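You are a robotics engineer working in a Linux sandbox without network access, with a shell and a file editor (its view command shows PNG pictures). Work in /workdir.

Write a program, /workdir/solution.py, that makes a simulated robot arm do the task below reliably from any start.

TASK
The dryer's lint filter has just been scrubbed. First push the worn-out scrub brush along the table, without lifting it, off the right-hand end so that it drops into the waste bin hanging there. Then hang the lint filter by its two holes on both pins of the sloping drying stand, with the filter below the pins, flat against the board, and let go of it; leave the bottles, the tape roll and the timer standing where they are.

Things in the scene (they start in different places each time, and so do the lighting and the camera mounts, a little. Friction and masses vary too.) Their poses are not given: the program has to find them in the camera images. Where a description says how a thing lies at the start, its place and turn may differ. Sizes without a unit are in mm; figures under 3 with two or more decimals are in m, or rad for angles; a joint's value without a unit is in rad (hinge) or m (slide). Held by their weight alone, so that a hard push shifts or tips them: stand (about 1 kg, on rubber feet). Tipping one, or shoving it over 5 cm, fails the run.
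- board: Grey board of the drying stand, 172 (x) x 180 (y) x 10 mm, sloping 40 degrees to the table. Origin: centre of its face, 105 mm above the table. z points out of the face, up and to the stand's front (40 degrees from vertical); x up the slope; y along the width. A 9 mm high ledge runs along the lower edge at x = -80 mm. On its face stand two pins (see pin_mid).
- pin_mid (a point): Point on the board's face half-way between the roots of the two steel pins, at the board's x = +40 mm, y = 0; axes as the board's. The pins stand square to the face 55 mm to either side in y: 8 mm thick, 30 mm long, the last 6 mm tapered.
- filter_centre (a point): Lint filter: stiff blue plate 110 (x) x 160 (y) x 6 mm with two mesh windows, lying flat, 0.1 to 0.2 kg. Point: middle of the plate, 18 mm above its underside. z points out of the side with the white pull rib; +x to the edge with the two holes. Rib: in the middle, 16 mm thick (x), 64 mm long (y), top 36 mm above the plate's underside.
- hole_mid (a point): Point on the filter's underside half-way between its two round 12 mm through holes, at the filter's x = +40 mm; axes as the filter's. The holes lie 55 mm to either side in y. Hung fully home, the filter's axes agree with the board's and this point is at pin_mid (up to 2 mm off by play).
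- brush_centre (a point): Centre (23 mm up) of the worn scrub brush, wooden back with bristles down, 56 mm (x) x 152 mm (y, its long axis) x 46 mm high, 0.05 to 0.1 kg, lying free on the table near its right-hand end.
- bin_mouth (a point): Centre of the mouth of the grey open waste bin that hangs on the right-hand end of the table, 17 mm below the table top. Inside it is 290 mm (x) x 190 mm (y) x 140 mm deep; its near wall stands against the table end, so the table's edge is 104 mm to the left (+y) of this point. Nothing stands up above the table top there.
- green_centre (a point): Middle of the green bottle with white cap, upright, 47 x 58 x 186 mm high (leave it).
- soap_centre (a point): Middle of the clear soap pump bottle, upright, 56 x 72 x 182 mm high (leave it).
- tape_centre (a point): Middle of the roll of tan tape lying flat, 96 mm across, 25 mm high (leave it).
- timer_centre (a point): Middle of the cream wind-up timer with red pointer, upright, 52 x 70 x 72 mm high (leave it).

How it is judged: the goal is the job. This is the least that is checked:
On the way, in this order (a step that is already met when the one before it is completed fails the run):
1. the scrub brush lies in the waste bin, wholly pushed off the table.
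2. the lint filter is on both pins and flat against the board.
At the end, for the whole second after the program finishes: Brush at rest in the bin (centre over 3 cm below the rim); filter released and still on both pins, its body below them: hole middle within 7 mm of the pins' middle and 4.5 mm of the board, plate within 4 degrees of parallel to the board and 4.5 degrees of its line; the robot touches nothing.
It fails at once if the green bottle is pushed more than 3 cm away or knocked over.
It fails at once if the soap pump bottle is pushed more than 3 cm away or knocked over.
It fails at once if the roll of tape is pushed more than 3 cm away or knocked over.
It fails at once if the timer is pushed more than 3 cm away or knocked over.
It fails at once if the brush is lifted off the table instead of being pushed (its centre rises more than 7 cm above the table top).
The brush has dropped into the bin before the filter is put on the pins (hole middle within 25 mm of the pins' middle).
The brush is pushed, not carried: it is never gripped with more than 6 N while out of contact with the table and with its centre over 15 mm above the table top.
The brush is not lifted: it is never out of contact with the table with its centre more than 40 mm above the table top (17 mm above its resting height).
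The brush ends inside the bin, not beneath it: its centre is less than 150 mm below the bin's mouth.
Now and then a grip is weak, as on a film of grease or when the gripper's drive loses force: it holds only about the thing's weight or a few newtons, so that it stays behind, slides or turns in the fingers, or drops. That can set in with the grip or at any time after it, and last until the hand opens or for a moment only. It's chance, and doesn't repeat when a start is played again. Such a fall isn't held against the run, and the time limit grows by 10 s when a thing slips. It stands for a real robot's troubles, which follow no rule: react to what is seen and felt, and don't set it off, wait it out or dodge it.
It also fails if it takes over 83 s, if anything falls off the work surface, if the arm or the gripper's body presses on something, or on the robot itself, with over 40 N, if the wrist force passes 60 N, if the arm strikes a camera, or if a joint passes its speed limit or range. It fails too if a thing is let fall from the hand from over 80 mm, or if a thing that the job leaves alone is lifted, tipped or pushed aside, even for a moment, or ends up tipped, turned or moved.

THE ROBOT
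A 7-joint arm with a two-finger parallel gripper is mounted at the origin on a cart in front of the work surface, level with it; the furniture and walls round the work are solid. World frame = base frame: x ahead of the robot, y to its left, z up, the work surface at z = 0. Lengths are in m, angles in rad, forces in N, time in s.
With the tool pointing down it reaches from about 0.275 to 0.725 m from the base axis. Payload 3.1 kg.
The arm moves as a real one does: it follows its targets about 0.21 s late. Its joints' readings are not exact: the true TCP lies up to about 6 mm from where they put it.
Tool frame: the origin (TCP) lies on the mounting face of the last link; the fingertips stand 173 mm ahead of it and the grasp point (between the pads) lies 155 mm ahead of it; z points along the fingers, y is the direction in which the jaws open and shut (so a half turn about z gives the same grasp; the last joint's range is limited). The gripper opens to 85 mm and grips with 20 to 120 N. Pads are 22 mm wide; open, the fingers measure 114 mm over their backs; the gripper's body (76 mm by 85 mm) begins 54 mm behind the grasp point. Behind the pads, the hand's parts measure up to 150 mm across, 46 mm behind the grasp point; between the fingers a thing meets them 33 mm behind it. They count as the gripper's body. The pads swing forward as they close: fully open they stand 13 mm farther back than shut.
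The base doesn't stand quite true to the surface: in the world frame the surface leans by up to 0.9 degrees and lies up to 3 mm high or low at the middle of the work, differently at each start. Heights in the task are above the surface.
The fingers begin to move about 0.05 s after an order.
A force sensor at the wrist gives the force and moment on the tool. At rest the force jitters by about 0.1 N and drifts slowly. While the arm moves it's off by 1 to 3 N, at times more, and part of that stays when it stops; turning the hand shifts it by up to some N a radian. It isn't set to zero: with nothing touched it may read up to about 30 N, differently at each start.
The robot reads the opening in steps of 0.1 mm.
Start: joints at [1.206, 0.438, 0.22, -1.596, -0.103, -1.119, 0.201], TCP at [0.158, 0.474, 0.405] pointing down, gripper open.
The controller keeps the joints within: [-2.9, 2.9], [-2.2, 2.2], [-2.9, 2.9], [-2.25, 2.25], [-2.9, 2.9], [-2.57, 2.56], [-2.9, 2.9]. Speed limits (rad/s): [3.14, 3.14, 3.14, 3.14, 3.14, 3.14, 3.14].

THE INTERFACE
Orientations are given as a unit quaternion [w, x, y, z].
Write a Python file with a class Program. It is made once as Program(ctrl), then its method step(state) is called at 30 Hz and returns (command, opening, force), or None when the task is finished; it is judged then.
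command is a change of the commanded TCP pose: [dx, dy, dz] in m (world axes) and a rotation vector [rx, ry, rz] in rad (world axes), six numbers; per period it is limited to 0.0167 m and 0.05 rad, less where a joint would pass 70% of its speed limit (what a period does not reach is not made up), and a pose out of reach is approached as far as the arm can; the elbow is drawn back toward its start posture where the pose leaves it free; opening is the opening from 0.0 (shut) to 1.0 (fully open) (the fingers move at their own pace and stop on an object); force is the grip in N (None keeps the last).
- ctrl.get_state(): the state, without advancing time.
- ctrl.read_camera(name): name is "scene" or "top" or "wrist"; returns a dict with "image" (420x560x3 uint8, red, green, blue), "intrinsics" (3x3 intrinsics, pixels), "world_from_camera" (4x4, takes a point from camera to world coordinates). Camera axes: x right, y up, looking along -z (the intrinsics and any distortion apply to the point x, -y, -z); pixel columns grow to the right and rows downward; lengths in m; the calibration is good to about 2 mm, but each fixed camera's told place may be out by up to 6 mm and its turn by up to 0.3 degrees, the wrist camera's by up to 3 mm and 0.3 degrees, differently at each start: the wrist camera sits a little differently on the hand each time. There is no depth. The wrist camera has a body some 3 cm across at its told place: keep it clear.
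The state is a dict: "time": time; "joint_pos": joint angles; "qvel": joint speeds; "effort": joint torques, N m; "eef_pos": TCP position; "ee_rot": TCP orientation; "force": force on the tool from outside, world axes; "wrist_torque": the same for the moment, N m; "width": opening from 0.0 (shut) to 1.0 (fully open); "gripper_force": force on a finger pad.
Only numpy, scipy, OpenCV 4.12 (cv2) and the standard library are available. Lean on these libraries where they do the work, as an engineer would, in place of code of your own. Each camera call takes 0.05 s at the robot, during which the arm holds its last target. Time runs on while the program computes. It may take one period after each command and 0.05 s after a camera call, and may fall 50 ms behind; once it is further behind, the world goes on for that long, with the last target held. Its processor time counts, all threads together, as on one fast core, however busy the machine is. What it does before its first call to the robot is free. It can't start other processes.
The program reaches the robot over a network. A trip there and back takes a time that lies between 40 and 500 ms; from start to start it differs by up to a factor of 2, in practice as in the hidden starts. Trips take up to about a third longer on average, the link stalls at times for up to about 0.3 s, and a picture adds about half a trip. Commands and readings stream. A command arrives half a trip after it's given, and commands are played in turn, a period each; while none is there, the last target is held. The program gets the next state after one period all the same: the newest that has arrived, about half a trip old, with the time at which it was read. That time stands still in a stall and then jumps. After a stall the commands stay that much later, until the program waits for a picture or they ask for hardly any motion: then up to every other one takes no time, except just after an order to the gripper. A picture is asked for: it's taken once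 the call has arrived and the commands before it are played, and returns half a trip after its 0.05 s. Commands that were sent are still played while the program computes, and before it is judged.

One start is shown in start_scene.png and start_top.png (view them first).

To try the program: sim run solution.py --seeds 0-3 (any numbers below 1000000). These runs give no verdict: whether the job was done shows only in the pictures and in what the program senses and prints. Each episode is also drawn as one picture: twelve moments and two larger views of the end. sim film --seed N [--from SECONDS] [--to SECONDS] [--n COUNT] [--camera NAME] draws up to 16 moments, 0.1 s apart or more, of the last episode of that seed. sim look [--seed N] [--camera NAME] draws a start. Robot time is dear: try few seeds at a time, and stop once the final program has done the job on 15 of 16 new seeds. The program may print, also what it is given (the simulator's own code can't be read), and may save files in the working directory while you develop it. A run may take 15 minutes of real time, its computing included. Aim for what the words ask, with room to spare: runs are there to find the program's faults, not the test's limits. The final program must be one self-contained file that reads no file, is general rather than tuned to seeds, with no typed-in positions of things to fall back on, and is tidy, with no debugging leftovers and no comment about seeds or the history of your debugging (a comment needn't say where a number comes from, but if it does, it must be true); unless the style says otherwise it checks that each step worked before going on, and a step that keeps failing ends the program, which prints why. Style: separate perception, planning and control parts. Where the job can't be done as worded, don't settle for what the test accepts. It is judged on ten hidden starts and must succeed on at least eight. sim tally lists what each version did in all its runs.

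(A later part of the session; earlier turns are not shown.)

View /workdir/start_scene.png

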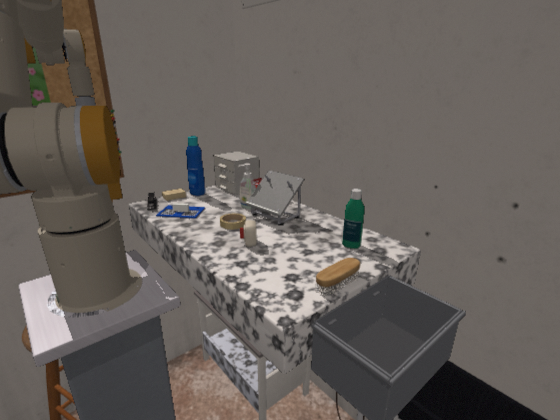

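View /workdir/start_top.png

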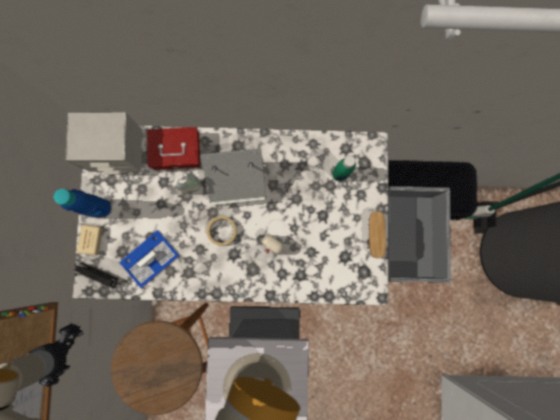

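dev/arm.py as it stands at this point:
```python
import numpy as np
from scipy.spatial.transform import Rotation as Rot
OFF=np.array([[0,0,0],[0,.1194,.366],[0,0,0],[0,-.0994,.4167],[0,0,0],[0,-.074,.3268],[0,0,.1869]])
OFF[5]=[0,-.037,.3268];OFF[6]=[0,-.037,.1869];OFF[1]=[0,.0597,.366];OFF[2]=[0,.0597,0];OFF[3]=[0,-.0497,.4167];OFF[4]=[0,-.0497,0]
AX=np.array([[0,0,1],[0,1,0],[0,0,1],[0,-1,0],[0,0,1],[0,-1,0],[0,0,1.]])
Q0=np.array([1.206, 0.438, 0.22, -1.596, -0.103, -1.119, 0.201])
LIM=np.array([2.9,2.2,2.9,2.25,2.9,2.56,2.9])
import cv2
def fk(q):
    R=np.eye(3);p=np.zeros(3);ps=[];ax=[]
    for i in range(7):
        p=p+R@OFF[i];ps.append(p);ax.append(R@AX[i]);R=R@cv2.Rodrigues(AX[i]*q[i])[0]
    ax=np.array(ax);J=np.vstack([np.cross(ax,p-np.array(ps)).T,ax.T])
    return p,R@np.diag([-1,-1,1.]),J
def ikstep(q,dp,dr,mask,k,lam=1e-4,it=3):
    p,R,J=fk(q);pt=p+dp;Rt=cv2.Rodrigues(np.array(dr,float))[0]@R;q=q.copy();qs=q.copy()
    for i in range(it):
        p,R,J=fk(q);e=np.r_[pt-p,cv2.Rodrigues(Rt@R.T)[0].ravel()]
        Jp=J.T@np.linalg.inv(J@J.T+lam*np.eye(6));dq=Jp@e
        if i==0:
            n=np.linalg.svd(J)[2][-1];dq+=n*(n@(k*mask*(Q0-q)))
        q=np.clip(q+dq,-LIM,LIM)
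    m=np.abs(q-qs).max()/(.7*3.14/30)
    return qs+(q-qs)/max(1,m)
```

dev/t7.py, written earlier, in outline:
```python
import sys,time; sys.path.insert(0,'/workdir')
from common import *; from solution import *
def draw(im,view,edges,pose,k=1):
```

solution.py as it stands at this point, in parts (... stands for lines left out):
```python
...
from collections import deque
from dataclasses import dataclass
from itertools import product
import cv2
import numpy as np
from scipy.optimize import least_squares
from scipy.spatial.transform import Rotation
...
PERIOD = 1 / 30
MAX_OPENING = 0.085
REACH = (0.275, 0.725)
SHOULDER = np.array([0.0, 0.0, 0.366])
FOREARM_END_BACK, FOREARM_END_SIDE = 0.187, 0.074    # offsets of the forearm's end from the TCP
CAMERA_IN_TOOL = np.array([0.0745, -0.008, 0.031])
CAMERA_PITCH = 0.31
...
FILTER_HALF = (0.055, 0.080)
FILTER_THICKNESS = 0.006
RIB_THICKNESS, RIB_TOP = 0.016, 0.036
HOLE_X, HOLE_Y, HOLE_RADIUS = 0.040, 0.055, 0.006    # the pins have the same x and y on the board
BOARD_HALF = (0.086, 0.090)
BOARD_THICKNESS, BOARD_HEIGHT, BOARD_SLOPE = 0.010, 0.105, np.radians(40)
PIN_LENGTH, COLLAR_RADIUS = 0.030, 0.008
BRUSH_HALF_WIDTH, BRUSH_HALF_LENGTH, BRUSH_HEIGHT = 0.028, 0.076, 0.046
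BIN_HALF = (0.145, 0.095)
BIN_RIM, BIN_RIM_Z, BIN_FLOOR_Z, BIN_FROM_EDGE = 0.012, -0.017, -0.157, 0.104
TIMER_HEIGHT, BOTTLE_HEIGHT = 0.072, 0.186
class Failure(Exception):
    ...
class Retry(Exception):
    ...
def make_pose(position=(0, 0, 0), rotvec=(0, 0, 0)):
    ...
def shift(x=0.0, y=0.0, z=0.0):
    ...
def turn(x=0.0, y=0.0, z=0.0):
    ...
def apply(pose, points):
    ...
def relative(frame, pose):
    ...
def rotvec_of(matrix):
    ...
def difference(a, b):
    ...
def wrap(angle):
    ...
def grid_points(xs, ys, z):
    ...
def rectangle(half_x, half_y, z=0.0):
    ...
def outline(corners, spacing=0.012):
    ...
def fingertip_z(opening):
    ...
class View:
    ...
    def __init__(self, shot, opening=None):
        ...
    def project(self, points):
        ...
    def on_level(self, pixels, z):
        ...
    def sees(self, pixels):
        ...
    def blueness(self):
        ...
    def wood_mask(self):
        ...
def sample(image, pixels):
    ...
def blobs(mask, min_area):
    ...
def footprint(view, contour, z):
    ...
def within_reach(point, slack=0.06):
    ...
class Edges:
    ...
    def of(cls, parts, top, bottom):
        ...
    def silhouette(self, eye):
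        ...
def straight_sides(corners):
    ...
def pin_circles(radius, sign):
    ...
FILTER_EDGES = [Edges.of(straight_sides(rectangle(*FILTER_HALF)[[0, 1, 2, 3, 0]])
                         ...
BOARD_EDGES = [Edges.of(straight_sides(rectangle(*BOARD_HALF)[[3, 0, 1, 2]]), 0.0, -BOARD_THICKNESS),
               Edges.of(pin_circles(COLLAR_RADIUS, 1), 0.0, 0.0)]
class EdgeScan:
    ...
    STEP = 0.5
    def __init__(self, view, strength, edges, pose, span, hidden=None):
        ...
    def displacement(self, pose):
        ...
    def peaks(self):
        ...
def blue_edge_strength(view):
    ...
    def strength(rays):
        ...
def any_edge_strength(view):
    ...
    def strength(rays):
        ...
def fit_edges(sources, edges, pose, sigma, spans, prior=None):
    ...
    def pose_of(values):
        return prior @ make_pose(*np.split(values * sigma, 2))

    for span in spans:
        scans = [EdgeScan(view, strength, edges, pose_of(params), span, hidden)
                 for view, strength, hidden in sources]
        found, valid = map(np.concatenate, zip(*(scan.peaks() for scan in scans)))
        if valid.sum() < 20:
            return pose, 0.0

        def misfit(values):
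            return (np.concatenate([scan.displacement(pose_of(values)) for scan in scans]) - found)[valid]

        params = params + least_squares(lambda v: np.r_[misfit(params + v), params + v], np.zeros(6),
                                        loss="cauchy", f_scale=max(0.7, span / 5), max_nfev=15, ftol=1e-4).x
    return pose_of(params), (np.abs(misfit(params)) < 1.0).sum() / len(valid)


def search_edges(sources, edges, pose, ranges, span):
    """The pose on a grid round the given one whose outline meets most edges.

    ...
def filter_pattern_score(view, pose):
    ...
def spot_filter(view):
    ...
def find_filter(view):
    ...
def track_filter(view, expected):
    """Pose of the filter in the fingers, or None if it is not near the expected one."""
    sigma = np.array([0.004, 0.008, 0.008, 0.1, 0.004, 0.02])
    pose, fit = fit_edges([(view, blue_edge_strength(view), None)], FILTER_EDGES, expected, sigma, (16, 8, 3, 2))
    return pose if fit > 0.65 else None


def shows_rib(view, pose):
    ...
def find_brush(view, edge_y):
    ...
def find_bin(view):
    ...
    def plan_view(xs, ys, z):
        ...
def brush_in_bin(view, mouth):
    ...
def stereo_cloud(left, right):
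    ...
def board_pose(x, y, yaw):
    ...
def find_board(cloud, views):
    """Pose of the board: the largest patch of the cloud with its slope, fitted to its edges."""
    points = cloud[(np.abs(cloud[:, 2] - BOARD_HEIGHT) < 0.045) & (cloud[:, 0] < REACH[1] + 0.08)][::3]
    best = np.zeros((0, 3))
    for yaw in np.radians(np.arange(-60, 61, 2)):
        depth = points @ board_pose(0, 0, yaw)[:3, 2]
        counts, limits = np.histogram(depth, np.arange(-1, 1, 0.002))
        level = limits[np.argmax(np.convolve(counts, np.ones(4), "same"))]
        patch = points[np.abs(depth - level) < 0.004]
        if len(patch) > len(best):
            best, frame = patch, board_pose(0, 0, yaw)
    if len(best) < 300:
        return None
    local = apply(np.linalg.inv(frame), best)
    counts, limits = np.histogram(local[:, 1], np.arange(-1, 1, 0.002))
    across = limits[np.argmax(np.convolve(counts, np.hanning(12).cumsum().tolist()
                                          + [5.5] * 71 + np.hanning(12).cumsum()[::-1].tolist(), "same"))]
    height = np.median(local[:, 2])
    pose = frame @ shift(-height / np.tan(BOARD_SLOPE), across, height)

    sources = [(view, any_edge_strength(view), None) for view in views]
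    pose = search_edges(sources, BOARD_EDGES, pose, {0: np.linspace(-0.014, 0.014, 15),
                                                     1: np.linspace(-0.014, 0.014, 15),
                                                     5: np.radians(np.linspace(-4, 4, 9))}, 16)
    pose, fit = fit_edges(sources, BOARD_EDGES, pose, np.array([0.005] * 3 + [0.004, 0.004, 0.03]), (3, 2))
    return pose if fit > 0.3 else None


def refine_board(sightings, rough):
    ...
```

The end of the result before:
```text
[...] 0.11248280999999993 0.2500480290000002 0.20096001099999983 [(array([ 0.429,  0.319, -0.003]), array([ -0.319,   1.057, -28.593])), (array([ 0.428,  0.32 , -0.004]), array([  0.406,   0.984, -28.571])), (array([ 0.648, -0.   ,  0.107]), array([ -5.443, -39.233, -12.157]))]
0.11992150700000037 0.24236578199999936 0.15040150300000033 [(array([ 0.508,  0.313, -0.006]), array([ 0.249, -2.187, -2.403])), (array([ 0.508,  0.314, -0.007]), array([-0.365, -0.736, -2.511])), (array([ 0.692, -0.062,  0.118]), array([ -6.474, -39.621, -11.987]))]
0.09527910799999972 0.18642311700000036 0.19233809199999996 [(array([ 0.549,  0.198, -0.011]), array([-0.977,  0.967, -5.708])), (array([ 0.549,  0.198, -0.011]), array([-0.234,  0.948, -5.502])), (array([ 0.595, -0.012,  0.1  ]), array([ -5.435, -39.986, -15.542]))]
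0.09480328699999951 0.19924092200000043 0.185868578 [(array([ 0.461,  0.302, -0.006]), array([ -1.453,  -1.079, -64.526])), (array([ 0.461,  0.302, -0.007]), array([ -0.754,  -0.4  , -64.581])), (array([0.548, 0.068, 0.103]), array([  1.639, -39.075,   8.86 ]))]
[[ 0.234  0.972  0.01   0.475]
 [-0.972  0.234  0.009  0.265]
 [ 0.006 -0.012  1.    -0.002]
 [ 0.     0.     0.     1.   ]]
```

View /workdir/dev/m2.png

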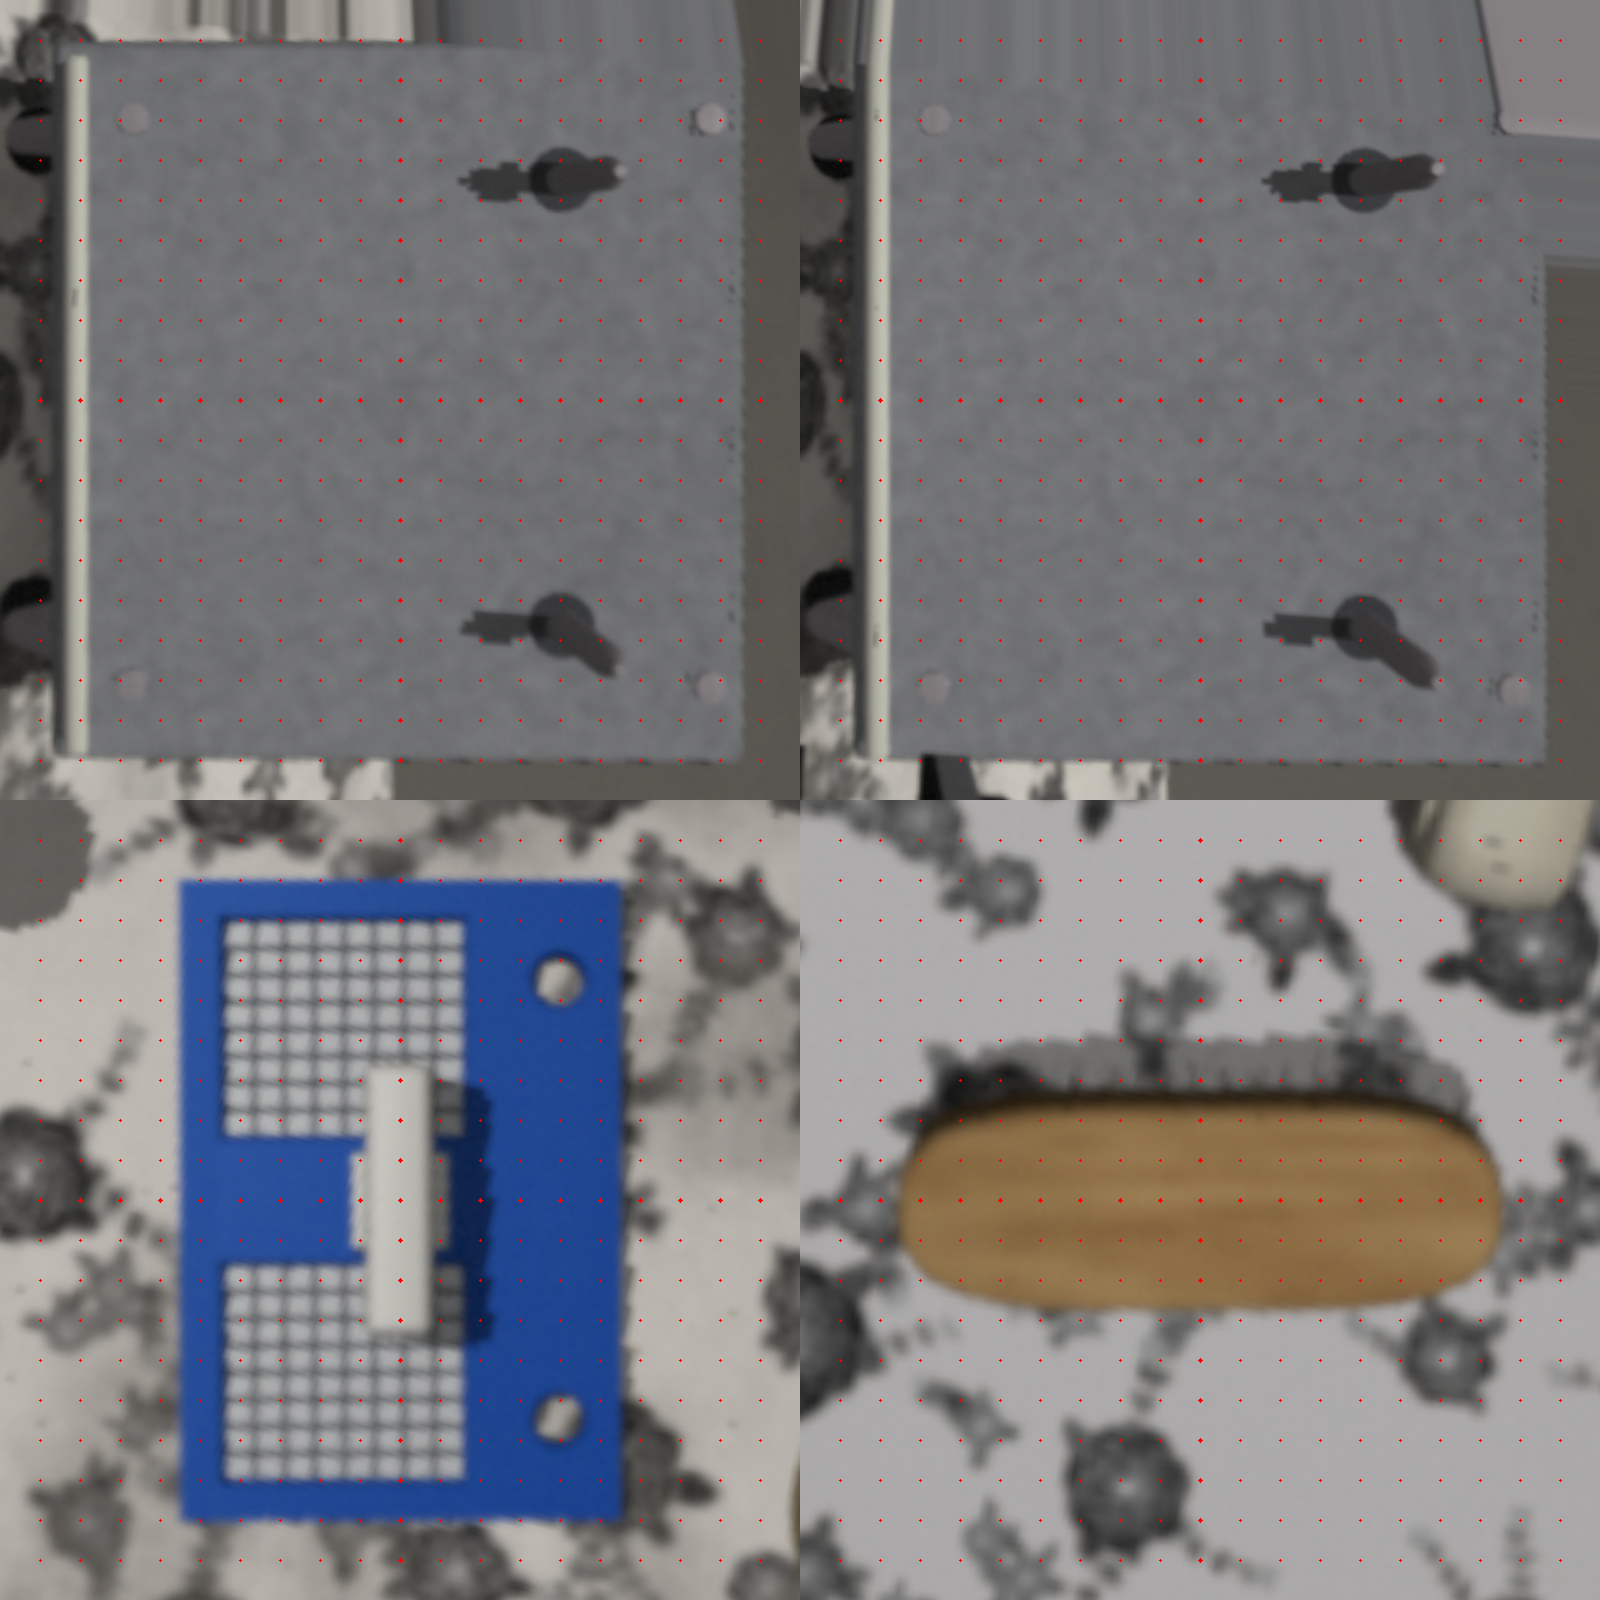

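```bash
cd /workdir; python3 - <<'E'
s=open('solution.py').read()
s=s.replace('''        params = params + least_squares(lambda v: np.r_[misfit(params + v), params + v], np.zeros(6),
                                        loss="cauchy", f_scale=max(0.7, span / 5), max_nfev=15, ftol=1e-4).x
''','''        def residuals(change):
            scaled = misfit(params + change) / max(0.7, span / 5)
            return np.r_[0.5 * np.sign(scaled) * np.sqrt(np.log1p(scaled ** 2)), params + change]

        params = params + least_squares(residuals, np.zeros(6), max_nfev=15, ftol=1e-4).x
''')
s=s.replace('''    across = limits[np.argmax(np.convolve(counts, np.hanning(12).cumsum().tolist()
                                          + [5.5] * 71 + np.hanning(12).cumsum()[::-1].tolist(), "same"))]
''','''    window = np.convolve(np.ones(round(BOARD_HALF[1] / 0.001)), np.hanning(12))
    across = limits[np.argmax(np.convolve(counts, window, "same"))]
''').replace("0.1, 0.004, 0.02]","0.1, 0.008, 0.02]")
s+='''

def seating(board, plate):
    """How a filter sits on the board: the worse hole's offset from its pin, the height of the holes'
    middle above the board, and the angle between plate and board."""
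    local = relative(board, plate)
    pins = grid_points([HOLE_X], [HOLE_Y, -HOLE_Y], 0.0)
    holes = apply(local, pins)
    return (np.linalg.norm((holes - pins)[:, :2], axis=1).max(), holes[:, 2].mean(),
            np.arccos(min(local[2, 2], 1.0)))


# --------------------------------------------------------------------------------------------
# Planning
# --------------------------------------------------------------------------------------------

TRAVEL_HEIGHT = BOTTLE_HEIGHT + 0.04     # of the fingertips
PUSH_HEIGHT = 0.018                      # of the fingertips
PICK_OPENING = 0.042
GRIP_DEPTH = 0.020                       # of the fingertips below the rib's top
POINT_DOWN = turn(x=np.pi)


def upright_hand(x, y, tip_height, yaw, opening):
    return shift(x, y, tip_height + fingertip_z(opening)) @ turn(z=yaw) @ POINT_DOWN


def overhead_view(point, yaw, opening):
    """A hand pose at travel height whose camera has the point in the middle of its free view."""
    return upright_hand(point[0], point[1], TRAVEL_HEIGHT, yaw, opening) @ shift(x=-0.04)


def survey_view(y):
    """A high hand pose half-way out, tilted so that the camera looks straight down."""
    camera = shift(np.mean(REACH) - 0.05, y, 0.6) @ turn(y=-CAMERA_PITCH) @ POINT_DOWN
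    return camera @ shift(*-CAMERA_IN_TOOL)


def split_attitude(pose):
    """A hand's attitude as (tilt rotation vector, yaw), the yaw on the last joint's own branch."""
    tilt = Rotation.align_vectors([pose[:3, 2]], [[0, 0, -1]])[0]
    ahead = tilt.inv().apply(pose[:3, 0])
    bearing = np.arctan2(pose[1, 3], pose[0, 3])
    return np.r_[tilt.as_rotvec(), bearing + wrap(np.arctan2(ahead[1], ahead[0]) - bearing)]


def wrist_twist(pose):
    """Roughly how far the last joint is turned in this pose."""
    return abs(split_attitude(pose)[3] - np.arctan2(pose[1, 3], pose[0, 3]))


def blend(start, goal, fractions, pivot=(0, 0, 0.155)):
    """Hand poses from start to goal, with the pivot (in the tool frame) on a straight line."""
    a, b = (np.r_[apply(pose, pivot), split_attitude(pose)] for pose in (start, goal))
    return [make_pose(v[:3], v[3:6]) @ turn(z=v[6]) @ POINT_DOWN @ shift(*np.negative(pivot))
            for v in a + np.outer(fractions, b - a)]


def hand_points(opening):
    """Outlines of the fingers, links, body, wrist and camera in the tool frame."""
    tip, half = fingertip_z(opening), opening / 2
    layers = [(0.012, half + 0.015, tip), (0.0195, half + 0.024, tip - 0.036),
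              (0.0195, half + 0.033, tip - 0.046), (0.0195, max(0.069, half + 0.033), tip - 0.075),
              (0.038, 0.043, 0.101), (0.045, 0.045, 0.0)]
    camera = rectangle(0.018, 0.018, 0.018) + CAMERA_IN_TOOL
    return np.vstack([outline(rectangle(*layer)) for layer in layers] + [outline(camera)])


def brush_points():
    """The brush's rounded outline at its base, with its long axis along x."""
    angles = np.linspace(0, 2 * np.pi, 48, endpoint=False)
    unit = np.c_[np.cos(angles), np.sin(angles)]
    return np.c_[np.sign(unit) * np.abs(unit) ** 0.55 * (BRUSH_HALF_LENGTH, BRUSH_HALF_WIDTH), 0 * angles]


class Obstacles:
    """Distance field round everything that stands on the table, except the brush and the filter."""
    CELL, LEVEL = 0.004, 0.008
    CORNER, SHAPE = np.array([0.1, -0.8]), (200, 400)

    def __init__(self, cloud, board, brush, plate, edge_y):
        def beyond(frame, half_x, half_y):
            return (np.abs(apply(np.linalg.inv(frame), cloud)[:, :2]) > (half_x, half_y)).any(axis=1)

        stand = shift(*board[:2, 3]) @ turn(z=np.arctan2(board[1, 0], board[0, 0]))
        keep = ((cloud[:, 2] > 0.017) & (cloud[:, 1] > edge_y + 0.01)
                & beyond(shift(*brush[:2]) @ turn(z=brush[2]), BRUSH_HALF_LENGTH + 0.012, BRUSH_HALF_WIDTH + 0.016)
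                & beyond(plate, FILTER_HALF[0] + 0.012, FILTER_HALF[1] + 0.012)
                & beyond(stand, 0.082, BOARD_HALF[1] + 0.012))
        heights = self.height_map(cloud[keep], min_points=8)
        heights[heights > TIMER_HEIGHT + 0.025] = BOTTLE_HEIGHT

        def span(half):
            return np.linspace(-half, half, 60)

        model = np.vstack([apply(board, grid_points(span(BOARD_HALF[0]), span(BOARD_HALF[1]), 0.0)),
                           apply(board, grid_points([-0.08], span(BOARD_HALF[1]), 0.009)),
                           apply(board, grid_points([HOLE_X], [-HOLE_Y, HOLE_Y], PIN_LENGTH)),
                           apply(stand, grid_points(span(0.078), span(BOARD_HALF[1]), 0.02))])
        heights = np.maximum(heights, self.height_map(model, min_points=1))

        levels = np.arange(0, BOTTLE_HEIGHT + 0.07, self.LEVEL)
        flat = np.array([cv2.distanceTransform((heights <= z).astype(np.uint8), cv2.DIST_L2, 5) * self.CELL
                         for z in levels]).clip(0, 0.06)
        self.field = flat.copy()
        for k in range(1, 8):
            self.field[k:] = np.minimum(self.field[k:], np.hypot(flat[:-k], (k - 1) * self.LEVEL))

    def cells(self, points):
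        index = np.rint((points[..., :2] - self.CORNER) / self.CELL).astype(int)
        return tuple(np.moveaxis(index.clip(0, np.array(self.SHAPE) - 1), -1, 0))

    def height_map(self, points, min_points):
        """Height of the highest point in each cell, leaving out stray points."""
        heights, counts = np.zeros(self.SHAPE), np.zeros(self.SHAPE)
        np.maximum.at(heights, self.cells(points), points[:, 2])
        np.add.at(counts, self.cells(points), 1)
        return heights * (cv2.boxFilter(counts, -1, (3, 3), normalize=False) > min_points - 0.5)

    def clearance(self, points):
        level = (points[..., 2] / self.LEVEL).astype(int).clip(0, len(self.field) - 1)
        return self.field[(level, *self.cells(points))].min()

    def swept_clearance(self, poses, points):
        return self.clearance(np.array([apply(pose, points) for pose in poses]))


@dataclass
class Stroke:
    """One push with the sides of both fingers, whose two contacts steer the brush."""
    path: np.ndarray        # rows of brush x, y and push heading
    opening: float
    endways: bool = False
    offset: float = 0.0     # of the hand to the left of the brush's centre
    cost: float = 0.0

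    def brush_path(self):
        return self.path + (0, 0, 0 if self.endways else np.pi / 2)

    def hand_path(self):
        """Rows of hand x, y and yaw, beginning a little short of the brush."""
        heading = self.path[:, 2:]
        ahead, left = np.c_[np.cos(heading), np.sin(heading)], np.c_[-np.sin(heading), np.cos(heading)]
        behind = 0.009 + (BRUSH_HALF_LENGTH if self.endways else BRUSH_HALF_WIDTH)
        backwards = abs(wrap(heading[0, 0] - np.arctan2(self.path[0, 1], self.path[0, 0]))) > 2.2
        rows = np.c_[self.path[:, :2] - behind * ahead + self.offset * left, heading - np.pi * backwards]
        return np.vstack([rows[0] - np.r_[0.011 * ahead[0], 0], rows])

    def clearance(self, obstacles):
        def sweep(rows, points):
            plane = (rows[:, :1] + 1j * rows[:, 1:2]) + np.exp(1j * rows[:, 2:]) * (points[:, 0] + 1j * points[:, 1])
            return np.dstack([plane.real, plane.imag, np.broadcast_to(points[:, 2], plane.shape)])

        hand = apply(upright_hand(0, 0, PUSH_HEIGHT, 0, self.opening), hand_points(self.opening))
        return min(obstacles.clearance(sweep(self.hand_path(), hand)),
                   obstacles.clearance(sweep(self.brush_path()[2:], brush_points())))

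    def risk(self, obstacles):
        """The cost with a penalty for coming close to anything."""
        room = self.clearance(obstacles)
        return self.cost + (max(0.0, 0.02 - room) / 0.006) ** 2 if room > 0.003 else np.inf


def push_path(start, heading, length, opening, bend=0.0, drift=0.0):
    """The brush's way when it is turned by bend, no faster than the fingers' spread can steer it,
    while it moves at the angle drift to its heading."""
    step = 0.008
    radius = 0.0033 / (opening / 2 + 0.007)
    headings = heading + np.sign(bend) * np.minimum(abs(bend), np.arange(0, length + step, step) / radius)
    moves = step * np.c_[np.cos(headings + drift), np.sin(headings + drift)]
    return np.c_[start[:2] + np.cumsum(moves, axis=0) - moves, headings]


def best_final_stroke(brush, mouth, obstacles, openings):
    """The safest stroke that sends the brush over the edge into the bin, as (risk, stroke)."""
    edge_y = mouth[1] + BIN_FROM_EDGE
    strokes = []
    for opening, drift, bend in product(openings, (-0.17, 0.0, 0.17), np.linspace(-1.2, 1.2, 41)):
        path = push_path(brush, brush[2] - np.pi / 2, 0.55, opening, bend, drift)
        end = np.argmax(path[:, 1] < edge_y - 0.07)
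        x, _, heading = path[np.argmax(path[:, 1] < edge_y)]
        miss = max(abs(x - mouth[0]), abs(path[end, 0] - mouth[0]) - 0.01)
        skew = heading + np.pi / 2
        if end > 2 and miss < 0.045 and abs(skew) < 0.55:
            cost = ((miss / 0.028) ** 2 + (skew / 0.45) ** 2 + (drift / 0.3) ** 2 + (bend / 1.2) ** 2
                    + (0.07 - opening) / 0.03)
            strokes.append(Stroke(path[:end + 1], opening, cost=cost))
    best = (np.inf, None)
    for stroke in sorted(strokes, key=lambda s: s.cost):
        if stroke.cost >= best[0]:
            break
        best = min(best, (stroke.risk(obstacles), stroke), key=lambda pair: pair[0])
    return best


def plan_stroke(brush, mouth, obstacles):
    """The next stroke: straight into the bin if that is safe, or else one that prepares for it."""
    best = best_final_stroke(brush, mouth, obstacles, (0.07, 0.055, 0.04))
    extra_cost = 2.0
    strokes = [Stroke(push_path(brush, brush[2] + back, length, 0.024), 0.024, endways=True, cost=extra_cost)
               for back, length in product((0, np.pi), (0.04, 0.07, 0.10, 0.13))]
    strokes += [Stroke(push_path(brush, brush[2] - np.pi / 2, 0.056, opening, bend), opening,
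                       offset=offset * opening, cost=extra_cost + abs(offset) + 0.01 / opening)
                for opening, offset, bend in product((0.016, 0.03, 0.045), (-0.25, 0, 0.25), (-0.4, 0, 0.4))]
    strokes = [s for s in strokes if s.path[-1, 1] > mouth[1] + BIN_FROM_EDGE + 0.035]
    if best[0] > extra_cost:
        for risk, stroke in sorted(((s.risk(obstacles), s) for s in strokes), key=lambda pair: pair[0]):
            if risk >= best[0]:
                break
            total = risk + best_final_stroke(stroke.brush_path()[-1], mouth, obstacles, (0.07,))[0]
            best = min(best, (total, stroke), key=lambda pair: pair[0])
    return best[1]


def with_elbow_room(pose_at, least, most):
    """pose_at(angle) for the smallest angle at which the elbow stays clear of its stop."""
    for angle in np.linspace(least, most, 25):
        pose = pose_at(angle)
        side = np.cross([0, 0, 1], pose[:3, 2])
        forearm_end = (pose[:3, 3] - FOREARM_END_BACK * pose[:3, 2]
                       + FOREARM_END_SIDE * side / max(np.linalg.norm(side), 0.1))
        if np.linalg.norm(forearm_end - SHOULDER) > 0.39:
            break
    return pose


def hand_on_rib(side, lean=0.0):
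    """The hand in the filter's frame, with its camera over the filter's +y (side 1) or -y end."""
    return (shift(z=RIB_TOP - GRIP_DEPTH / 2) @ turn(y=lean) @ turn(z=side * np.pi / 2) @ POINT_DOWN
            @ shift(z=GRIP_DEPTH / 2 - fingertip_z(RIB_THICKNESS)))


def plan_grasp(plate, obstacles):
    """The side for the camera and the hand pose, by clearance and by the last joint's range."""
    slopes_like_board = plate[2, 0] > 0.3 and plate[0, 0] > 0.5
    options = []
    for side in (1, -1):
        hand = with_elbow_room(lambda lean: plate @ hand_on_rib(side, lean), 0.0, 0.3 * slopes_like_board)
        points = hand_points(PICK_OPENING)
        room = obstacles.clearance(apply(hand, points[points[:, 2] < 0.11]))
        if wrist_twist(hand) < 2.65:
            options.append((wrist_twist(hand) + 150 * max(0.0, 0.02 - room), side, hand))
    return min(options, key=lambda option: option[0])[1:]


def hang_pose(board, held, standoff, aside=0.0):
    """The hand pose that holds the filter's holes at standoff over the pins' roots.

    Facing the board squarely can fold the elbow to its stop, so the filter's lower edge is lifted
    as far as needed, within what the holes' play on the pins allows once they are near.
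    """
    def pose_at(lift):
        height = standoff + (FILTER_HALF[0] - HOLE_X) * np.sin(lift)
        middle = FILTER_THICKNESS / 2
        plate = board @ shift(HOLE_X, aside, height + middle) @ turn(y=lift) @ shift(-HOLE_X, 0, -middle)
        return plate @ np.linalg.inv(held)

    return with_elbow_room(pose_at, 0.04 if standoff > 0.01 else 0.0, 0.26 + 2 * max(0.0, standoff - 0.045))


def plan_carry(start, board, held, side, obstacles):
    """Hand poses that take the filter, as low as is safe, to where the near pin shows beside it."""
    plate = np.vstack([outline(rectangle(*FILTER_HALF)), grid_points([-0.02, 0.02], np.linspace(-0.06, 0.06, 5), 0)])
    load = np.vstack([hand_points(RIB_THICKNESS), apply(held, plate)])
    lowest = apply(start, load)[:, 2].min()
    for standoff in np.arange(0.06, 0.17, 0.02):
        goal = hang_pose(board, held, standoff, -0.045 * side)
        if obstacles.swept_clearance([goal], load) > 0.016:
            break
    above = hang_pose(board, held, standoff + 0.04, -0.045 * side)
    for height in np.arange(0.06, TRAVEL_HEIGHT + 0.03, 0.02):
        raised = shift(z=max(0.0, height - lowest)) @ start
        path = blend(raised, above, np.linspace(0.1, 1, 25))
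        if obstacles.swept_clearance(path, load) > 0.028:
            return [raised, above, goal]
    return [raised, shift(z=max(0.0, TRAVEL_HEIGHT - apply(above, load)[:, 2].min())) @ above, goal]


# --------------------------------------------------------------------------------------------
# Control
# --------------------------------------------------------------------------------------------

class Arm:
    """Motion, gripper and camera. Methods that take time are generators of commands."""
    GRIP_FORCE = 40.0
    TURN_SPEED = 1.3

    def __init__(self, ctrl):
        self.ctrl = ctrl
        self.history = deque(maxlen=5)
        self.target = None
        self.opening = MAX_OPENING
        self.holding = False

    def update(self, state):
        if not self.history or state["time"] > self.state["time"]:
            self.history.append(state)
        if self.target is None:
            self.target = self.pose

    @property
    def state(self):
        return self.history[-1]

    @property
    def pose(self):
        return make_pose(self.state["eef_pos"],
                         Rotation.from_quat(self.state["ee_rot"], scalar_first=True).as_rotvec())

    @property
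    def width(self):
        return self.state["width"] * MAX_OPENING

    def force(self):
        return np.mean([state["force"] for state in list(self.history)[-2:]], axis=0)

    def steady(self, key, tolerance):
        values = [state[key] for state in self.history]
        return len(values) == self.history.maxlen and np.max(np.ptp(values, axis=0)) < tolerance

    def send(self, pose):
        """Command one period. Raises Retry when the fingers close on nothing while carrying."""
        command = np.r_[pose[:3, 3] - self.target[:3, 3], rotvec_of(pose[:3, :3] @ self.target[:3, :3].T)]
        self.target = pose
        yield command, self.opening / MAX_OPENING, self.GRIP_FORCE
        if self.holding and self.width < RIB_THICKNESS / 2:
            self.holding = False
            raise Retry("the filter slid out of the fingers")

    def wait(self, seconds):
        end = self.state["time"] + seconds
        while self.state["time"] < end:
            yield from self.send(self.target)

    def settle(self):
        """Wait until the arm has caught up, then count from where it really is."""
        yield from self.wait(0.3)
        start = self.state["time"]
        while self.state["time"] < start + 1.5:
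            arrived = difference(self.pose, self.target)[0] < 0.003 or self.state["time"] > start + 0.6
            if arrived and self.steady("eef_pos", 0.0003):
                break
            yield from self.send(self.target)
        self.target = self.pose

    @staticmethod
    def timing(duration):
        """Fractions of a move, period by period, with a smooth start and stop."""
        speeds = np.convolve(np.ones(int(duration / PERIOD) + 1), np.hanning(11)[1:-1])
        return np.cumsum(speeds) / speeds.sum()

    def follow(self, poses, force_limit=None):
        """Play poses. Past force_limit, back up to where the force rose and return False."""
        unloaded = self.force()
        for pose in poses:
            yield from self.send(pose)
            if force_limit and np.linalg.norm(self.force() - unloaded) > force_limit:
                for back in blend(self.target, self.pose, np.linspace(0, 1, 4)[1:]):
                    yield from self.send(back)
                yield from self.settle()
                return False
        return True

    def move(self, goal, speed=0.33, force_limit=None, pivot=(0, 0, 0.155)):
        distance = max(np.linalg.norm(apply(goal, p) - apply(self.target, p)) for p in (pivot, np.zeros(3)))
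        angle = np.linalg.norm(split_attitude(goal) - split_attitude(self.target))
        fractions = self.timing(max(distance / speed, angle / self.TURN_SPEED))
        return (yield from self.follow(blend(self.target, goal, fractions, pivot), force_limit))

    def go(self, goal, speed=0.33, tolerance=0.004):
        """Move to a pose and come to rest there."""
        for _ in range(3):
            yield from self.move(goal, speed)
            yield from self.settle()
            distance, angle = difference(self.pose, goal)
            if distance + 0.15 * angle < tolerance:
                break

    def rise(self):
        """Go straight up until the fingertips clear everything on the table."""
        height = apply(self.target, (0, 0, fingertip_z(self.opening)))[2]
        if height < TRAVEL_HEIGHT - 0.01:
            yield from self.move(shift(z=TRAVEL_HEIGHT - height) @ self.target)

    def set_jaws(self, opening):
        """Open or close, and wait until the fingers have stopped."""
        self.opening, self.holding = opening, False
        yield from self.wait(0.35)
        end = self.state["time"] + 1.5
        while self.state["time"] < end and not self.steady("width", 0.003):
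            yield from self.send(self.target)

    def look(self):
        return View(self.ctrl.read_camera("wrist"), self.width)


# --------------------------------------------------------------------------------------------
# The job
# --------------------------------------------------------------------------------------------

class Program:
    def __init__(self, ctrl):
        self.ctrl = ctrl
        self.arm = Arm(ctrl)
        self.mouth = self.brush = self.plate = self.board = self.obstacles = None
        self.commands = self.run()

    def step(self, state):
        self.arm.update(state)
        return next(self.commands, None)

    def run(self):
        try:
            yield from self.attempt("survey the table", self.survey, 2)
            yield from self.attempt("push the brush into the bin", self.bin_brush, 3)
            yield from self.attempt("hang the filter", self.hang_filter, 5)
            self.say("done: the brush is in the bin and the filter hangs on both pins")
        except Failure as reason:
            self.say(f"stopped: {reason}")

    def say(self, text):
        print(f"[{self.arm.state['time']:5.1f} s] {text}")

    def attempt(self, name, action, tries):
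        for _ in range(tries):
            try:
                return (yield from action())
            except Retry as reason:
                self.say(f"{name}: {reason}")
        raise Failure(f"could not {name} in {tries} tries")

    @property
    def edge_y(self):
        return self.mouth[1] + BIN_FROM_EDGE

    def survey(self):
        """Find things from above, then map the table with two stereo pairs from the wrist."""
        top = View(self.ctrl.read_camera("top"))
        self.mouth = find_bin(top)
        self.brush, spot = find_brush(top, self.edge_y), spot_filter(top)
        if self.brush is None or spot is None:
            raise Retry("the top camera does not show both the brush and the filter")
        views = []
        for y in (spot[1] - 0.01, spot[1] - 0.08, self.brush[1] + 0.11, self.brush[1] + 0.04):
            yield from self.arm.go(survey_view(y), tolerance=0.01)
            views.append(self.arm.look())
        cloud = np.vstack([stereo_cloud(*views[:2]), stereo_cloud(*views[2:])])
        self.plate, self.board = find_filter(views[0]), find_board(cloud, views + [top])
        if self.plate is None or self.board is None:
            raise Retry("the wrist camera does not show both the filter and the stand")
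        brush = find_brush(views[3], self.edge_y)
        self.brush = self.brush if brush is None else brush
        self.obstacles = Obstacles(cloud, self.board, self.brush, self.plate, self.edge_y)

    def bin_brush(self):
        """Look and push until the brush is seen in the bin."""
        arm = self.arm
        for _ in range(4):
            yield from arm.rise()
            yield from arm.go(overhead_view(self.brush, -np.pi / 2, arm.opening))
            view = arm.look()
            brush = find_brush(view, self.edge_y)
            if brush is None:
                if brush_in_bin(view, self.mouth):
                    return self.say("the brush is in the bin")
                brush = find_brush(View(self.ctrl.read_camera("top")), self.edge_y)
                self.brush = self.brush if brush is None else brush
                raise Retry("the brush shows neither under the hand nor in the bin")
            self.brush = brush
            stroke = plan_stroke(brush, self.mouth, self.obstacles)
            if stroke is None:
                raise Retry("no stroke clears the things round the brush")
            yield from self.push(stroke)
            self.brush = stroke.brush_path()[-1]
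        raise Retry("the brush is still on the table")

    def push(self, stroke):
        arm, rows = self.arm, stroke.hand_path()
        rows[:, 2] = np.unwrap(rows[:, 2])

        def hand(row, height=PUSH_HEIGHT):
            return upright_hand(row[0], row[1], height, row[2], stroke.opening)

        arm.opening = stroke.opening
        yield from arm.move(hand(rows[0], TRAVEL_HEIGHT))
        yield from arm.go(hand(rows[0], BRUSH_HEIGHT + 0.02), 0.25, tolerance=0.002)
        if not (yield from arm.move(hand(rows[0]), 0.05, force_limit=6)):
            raise Retry("the fingers met something on their way down")
        steps = np.linalg.norm(np.diff(rows[:, :2], axis=0), axis=1)
        along = np.r_[0, np.cumsum(steps)]
        samples = np.transpose([np.interp(arm.timing(along[-1] / 0.08) * along[-1], along, column)
                                for column in rows.T])
        free = yield from arm.follow(map(hand, samples), force_limit=12)
        yield from arm.move(hand(rows[-2]) if free else arm.target, 0.1)
        if not free:
            self.brush = stroke.brush_path()[np.argmin(np.linalg.norm(rows[1:, :2] - arm.pose[:2, 3], axis=1))]
            raise Retry("the push met too much resistance")

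    def hang_filter(self):
        """One whole attempt: find the filter, pick it up, hook it on, let go and check."""
        yield from self.locate_filter()
        side, held = yield from self.pick_filter()
        held = yield from self.carry_to_pins(side, held)
        yield from self.put_on_pins(side, held)
        yield from self.release_and_check(side, held)

    def locate_filter(self):
        """Look at the filter where it was last seen; if it is not there, search from higher up."""
        arm = self.arm
        yield from arm.rise()
        arm.opening = PICK_OPENING
        for search in (False, True, True):
            if search:
                yield from arm.go(survey_view(self.plate[1, 3]), tolerance=0.01)
                view = arm.look()
                plate = find_filter(view)
                if plate is None:
                    spot = spot_filter(view)
                    spot = spot_filter(View(self.ctrl.read_camera("top"))) if spot is None else spot
                    plate = self.plate if spot is None else shift(*spot)
                self.plate = plate
            yaw = split_attitude(plan_grasp(self.plate, self.obstacles)[1])[3]
            yield from arm.go(overhead_view(self.plate[:2, 3], yaw, arm.opening))
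            view = arm.look()
            plate = find_filter(view)
            if plate is not None:
                if not shows_rib(view, plate):
                    raise Failure("the filter lies on its back and cannot be gripped")
                self.plate = plate
                return
        raise Failure("the filter is nowhere to be seen")

    def pick_filter(self):
        """Grip the rib and lift. Returns the camera's side and the filter's pose in the tool frame."""
        arm = self.arm
        side, hand = plan_grasp(self.plate, self.obstacles)
        near = hand @ shift(z=-0.035)
        yield from arm.move(shift(z=max(0.0, arm.target[2, 3] - near[2, 3])) @ near)
        yield from arm.go(near, 0.25, tolerance=0.002)
        if not (yield from arm.move(hand, 0.04, force_limit=6)):
            raise Retry("the fingers met something on their way to the rib")
        yield from arm.settle()
        yield from arm.set_jaws(0.0)
        held = self.see_held(np.linalg.inv(hand_on_rib(side)))[1]
        if held is None or abs(arm.width - RIB_THICKNESS) > 0.004:
            yield from arm.set_jaws(PICK_OPENING)
            raise Retry("the fingers did not close squarely on the rib")
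        arm.holding = True
        yield from arm.go(shift(*0.04 * self.plate[:3, 2]) @ arm.target, 0.12)
        lifted = self.see_held(held)[1]
        if lifted is None or np.greater(difference(held, lifted), (0.003, 0.06)).any():
            yield from self.put_down(hand)
            raise Retry("the filter slipped in the fingers as it was lifted")
        return side, lifted

    def see_held(self, expected):
        """A picture, and the filter's pose in the tool frame if it is near the expected one."""
        view, hand = self.arm.look(), self.arm.pose
        plate = track_filter(view, hand @ expected)
        return view, None if plate is None else relative(hand, plate)

    def put_down(self, hand):
        """Lower the filter toward the pose it was gripped in until it rests, and let go."""
        yield from self.arm.move(hand, 0.03, force_limit=4)
        yield from self.arm.settle()
        yield from self.arm.set_jaws(PICK_OPENING)

    def carry_to_pins(self, side, held):
        """Bring the holes over the pins, measuring filter and board in the same pictures."""
        arm = self.arm
        way = [arm.target] + plan_carry(arm.target, self.board, held, side, self.obstacles)
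        sightings = []
        try:
            for pose in way[1:-1]:
                yield from arm.move(pose, 0.22)
            for goal in (lambda: way[-1], lambda: hang_pose(self.board, held, PIN_LENGTH + 0.012)):
                yield from arm.go(goal(), 0.1)
                view, seen = self.see_held(held)
                board = None
                if seen is not None:
                    held = seen
                    sightings.append((view, arm.pose @ held))
                    board = refine_board(sightings, self.board)
                if board is None:
                    for pose in way[-2::-1]:
                        yield from arm.move(pose, 0.22)
                    yield from arm.settle()
                    yield from self.put_down(self.plate @ hand_on_rib(side))
                    raise Retry("the filter has turned in the fingers" if seen is None else "the board is not where it was")
                self.board = board
        except Retry:
            self.plate = shift(*(arm.pose @ held)[:2, 3]) @ turn(z=split_attitude(arm.pose)[3] - side * np.pi / 2)
            raise
        return held

    def put_on_pins(self, side, held):
        """Slide the holes down the pins until the board is felt."""
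        arm = self.arm
        holes = apply(held, (HOLE_X, 0, FILTER_THICKNESS / 2))
        self.plate = self.board
        yield from arm.go(hang_pose(self.board, held, PIN_LENGTH + 0.006), 0.05, tolerance=0.0007)
        yield from arm.move(hang_pose(self.board, held, -0.001), 0.02, force_limit=6, pivot=holes)
        yield from arm.settle()
        view, seen = self.see_held(held)
        self.say(f"seated {seen is not None and np.round(seating(self.board, arm.pose @ seen), 4)}")

    def release_and_check(self, side, held):
        arm = self.arm
        yield from arm.set_jaws(PICK_OPENING)
        yield from arm.move(hang_pose(self.board, held, 0.045), 0.1)
        yield from arm.go(hang_pose(self.board, held, 0.11, -0.04 * side), 0.15, tolerance=0.01)
        view = arm.look()
        plate = find_filter(view)
        if plate is None:
            raise Retry("the filter is not on the board")
        self.plate = plate
        board = refine_board([(view, plate)], self.board)
        self.board = self.board if board is None else board
        offset, height, tilt = seating(self.board, plate)
        self.say(f"holes {1000 * offset:.1f} mm off the pins, {1000 * height:.1f} mm over the board, "
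                 f"plate tilted {np.degrees(tilt):.1f} degrees")
        if offset > 0.005 or height > 0.004 or tilt > np.radians(3.5):
            raise Retry("the filter does not hang flat on both pins")
'''
open('solution.py','w').write(s)
E
cat > dev/rec_tail.py <<'E'


import pickle as _pk, time as _tm
_Base=Program
class _Ctrl:
    def __init__(s,c,o): s.c=c; s.o=o
    def get_state(s): return s.c.get_state()
    def read_camera(s,n):
        r=s.c.read_camera(n); s.o.pics.append(dict(r,name=n,st=s.o.arm.state)); return r
class Program(_Base):
    def __init__(s,ctrl):
        s.pics=[];s.log=[];s.msgs=[]; s.raw=ctrl
        super().__init__(_Ctrl(ctrl,s))
    def say(s,t): s.msgs.append((s.arm.state['time'],t)); super().say(t)
    def step(s,st):
        try: r=super().step(st)
        except Exception:
            import traceback; print(traceback.format_exc()); r=None
        s.log.append((st,s.arm.target.copy(),s.arm.opening))
        if r is None or st['time']>82 and len(s.log)%30==0:
            if not hasattr(s,'fn'): s.fn=f'/workdir/data/TAG_{int(_tm.time()*1000)%10**9}.pkl'; print(s.fn)
            _pk.dump({'log':s.log,'pics':s.pics,'msgs':s.msgs,'board':s.board,'mouth':s.mouth},open(s.fn,'wb'))
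        return r
E
cat > dev/go.sh <<'E'
#!/bin/bash
cd /workdir; cat solution.py > dev/rec.py; sed "s/TAG/$1/" dev/rec_tail.py >> dev/rec.py; [ -n "$3" ] && cat $3 >> dev/rec.py; sim run dev/rec.py --seeds $2
E
chmod +x dev/go.sh
cat > dev/t9.py <<'E'
from t7 import *
def plot(ob,strokes,extra=[]):
    im=cv2.applyColorMap(np.uint8(255*(ob.field==0).sum(0)/25),cv2.COLORMAP_VIRIDIS)[::-1,::-1,::-1];im=cv2.resize(im,None,fx=2,fy=2,interpolation=0)
    px=lambda p:np.int32(np.c_[799-(p[:,1]+.8)/.002,399-(p[:,0]-.1)/.002])
    for s in strokes:
        for r in s.brush_path()[[0,len(s.path)//2,-1]]: cv2.polylines(im,[px(apply(shift(*r[:2])@turn(z=r[2]),brush_points()))],True,(255,160,0))
        for r in s.hand_path()[[0,-1]]:
            for u in px(apply(upright_hand(r[0],r[1],.018,r[2],s.opening),hand_points(s.opening))): cv2.circle(im,tuple(u),0,(255,255,255))
    for e in extra: cv2.polylines(im,[px(e)],True,(255,0,0))
    return im[30:340,100:740]
def replay(d,V,top):
    m=find_bin(top);e=m[1]+.104;c=np.vstack([stereo_cloud(*V[:2]),stereo_cloud(*V[2:])]);B=find_board(c,V+[top]);f=find_filter(V[0]);b=find_brush(V[3],e)
    t=time.process_time();ob=Obstacles(c,B,b,f,e);t1=time.process_time();S=[]
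    for i in range(3):
        t2=time.process_time();s=plan_stroke(b,m,ob)
        if s is None: print('none');break
        print(' stroke',s.opening,s.endways,s.offset,round(s.cost,2),'clr',round(s.clearance(ob),4),s.path[0],s.path[-1],'t',round(t1-t,2),round(time.process_time()-t2,2));S.append(s);b=s.brush_path()[-1]
        if b[1]<e:break
    side,h=plan_grasp(f,ob);held=np.linalg.inv(hand_on_rib(side));w=plan_carry(shift(z=.04)@h,B,held,side,ob)
    print('board',B[:3,3],np.degrees(rotvec_of(B)),'side',side,[(x@held)[:3,3] for x in w],'lift',np.degrees(seating(B,hang_pose(B,held,.036)@held)[2]).round(1))
    return plot(ob,S,[m+rectangle(*BIN_HALF),apply(f,rectangle(*FILTER_HALF))]+[apply(x@held,rectangle(*FILTER_HALF)) for x in w])
if __name__=='__main__':
    pat=sys.argv[1];o=2 if pat.startswith('e2') else 1
    grid([replay(d,[View(p,.085) for p in d['pics'][o:o+4]],View(d['pics'][0])) for d in load(pat)],3)
E
cd dev; export OMP_NUM_THREADS=1 OPENBLAS_NUM_THREADS=1; python3 t9.py 'e2_*'
```

View /workdir/dev/m.png

```text
 stroke 0.055 False 0.0 1.05 clr 0.008 [ 0.489 -0.157 -0.99 ] [ 0.461 -0.489 -1.53 ] t 0.46 0.82
board [0.675 0.043 0.106] [  1.132 -39.98    0.929] side 1 [array([0.36 , 0.272, 0.063]), array([ 0.61 , -0.004,  0.184]), array([ 0.636, -0.003,  0.153])] lift 2.3
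 stroke 0.016 False 0.0 2.62 clr 0.0119 [ 0.536 -0.154 -1.062] [ 0.557 -0.206 -1.317] t 0.25 0.75
 stroke 0.07 False 0.0 0.71 clr 0.0128 [ 0.557 -0.206 -1.317] [ 0.471 -0.479 -1.737] t 0.25 0.28
board [ 0.647 -0.001  0.108] [ -3.221 -39.919 -11.001] side 1 [array([0.429, 0.319, 0.242]), array([ 0.573, -0.033,  0.186]), array([ 0.599, -0.038,  0.155])] lift 2.3
 stroke 0.04 False 0.0 1.07 clr 0.0144 [ 0.466 -0.261 -1.418] [ 0.487 -0.484 -1.478] t 0.39 0.25
board [ 0.683 -0.06   0.108] [ -4.568 -39.796 -10.884] side 1 [array([0.508, 0.313, 0.243]), array([ 0.609, -0.09 ,  0.187]), array([ 0.635, -0.096,  0.156])] lift 2.3
 stroke 0.07 False 0.0 0.12 clr 0.02 [ 0.433 -0.186 -1.433] [ 0.475 -0.487 -1.433] t 0.4 0.07
board [ 0.595 -0.012  0.1  ] [ -5.464 -39.826 -15.575] side 1 [array([0.549, 0.198, 0.122]), array([ 0.514, -0.036,  0.184]), array([ 0.54 , -0.043,  0.152])] lift 2.3
 stroke 0.07 False 0.0 0.98 clr 0.0176 [ 0.387 -0.19  -1.109] [ 0.532 -0.484 -1.289] t 0.39 0.06
board [0.548 0.067 0.103] [  2.077 -39.829   9.219] side 1 [array([0.461, 0.302, 0.222]), array([0.481, 0.013, 0.195]), array([0.508, 0.016, 0.163])] lift 14.9
```

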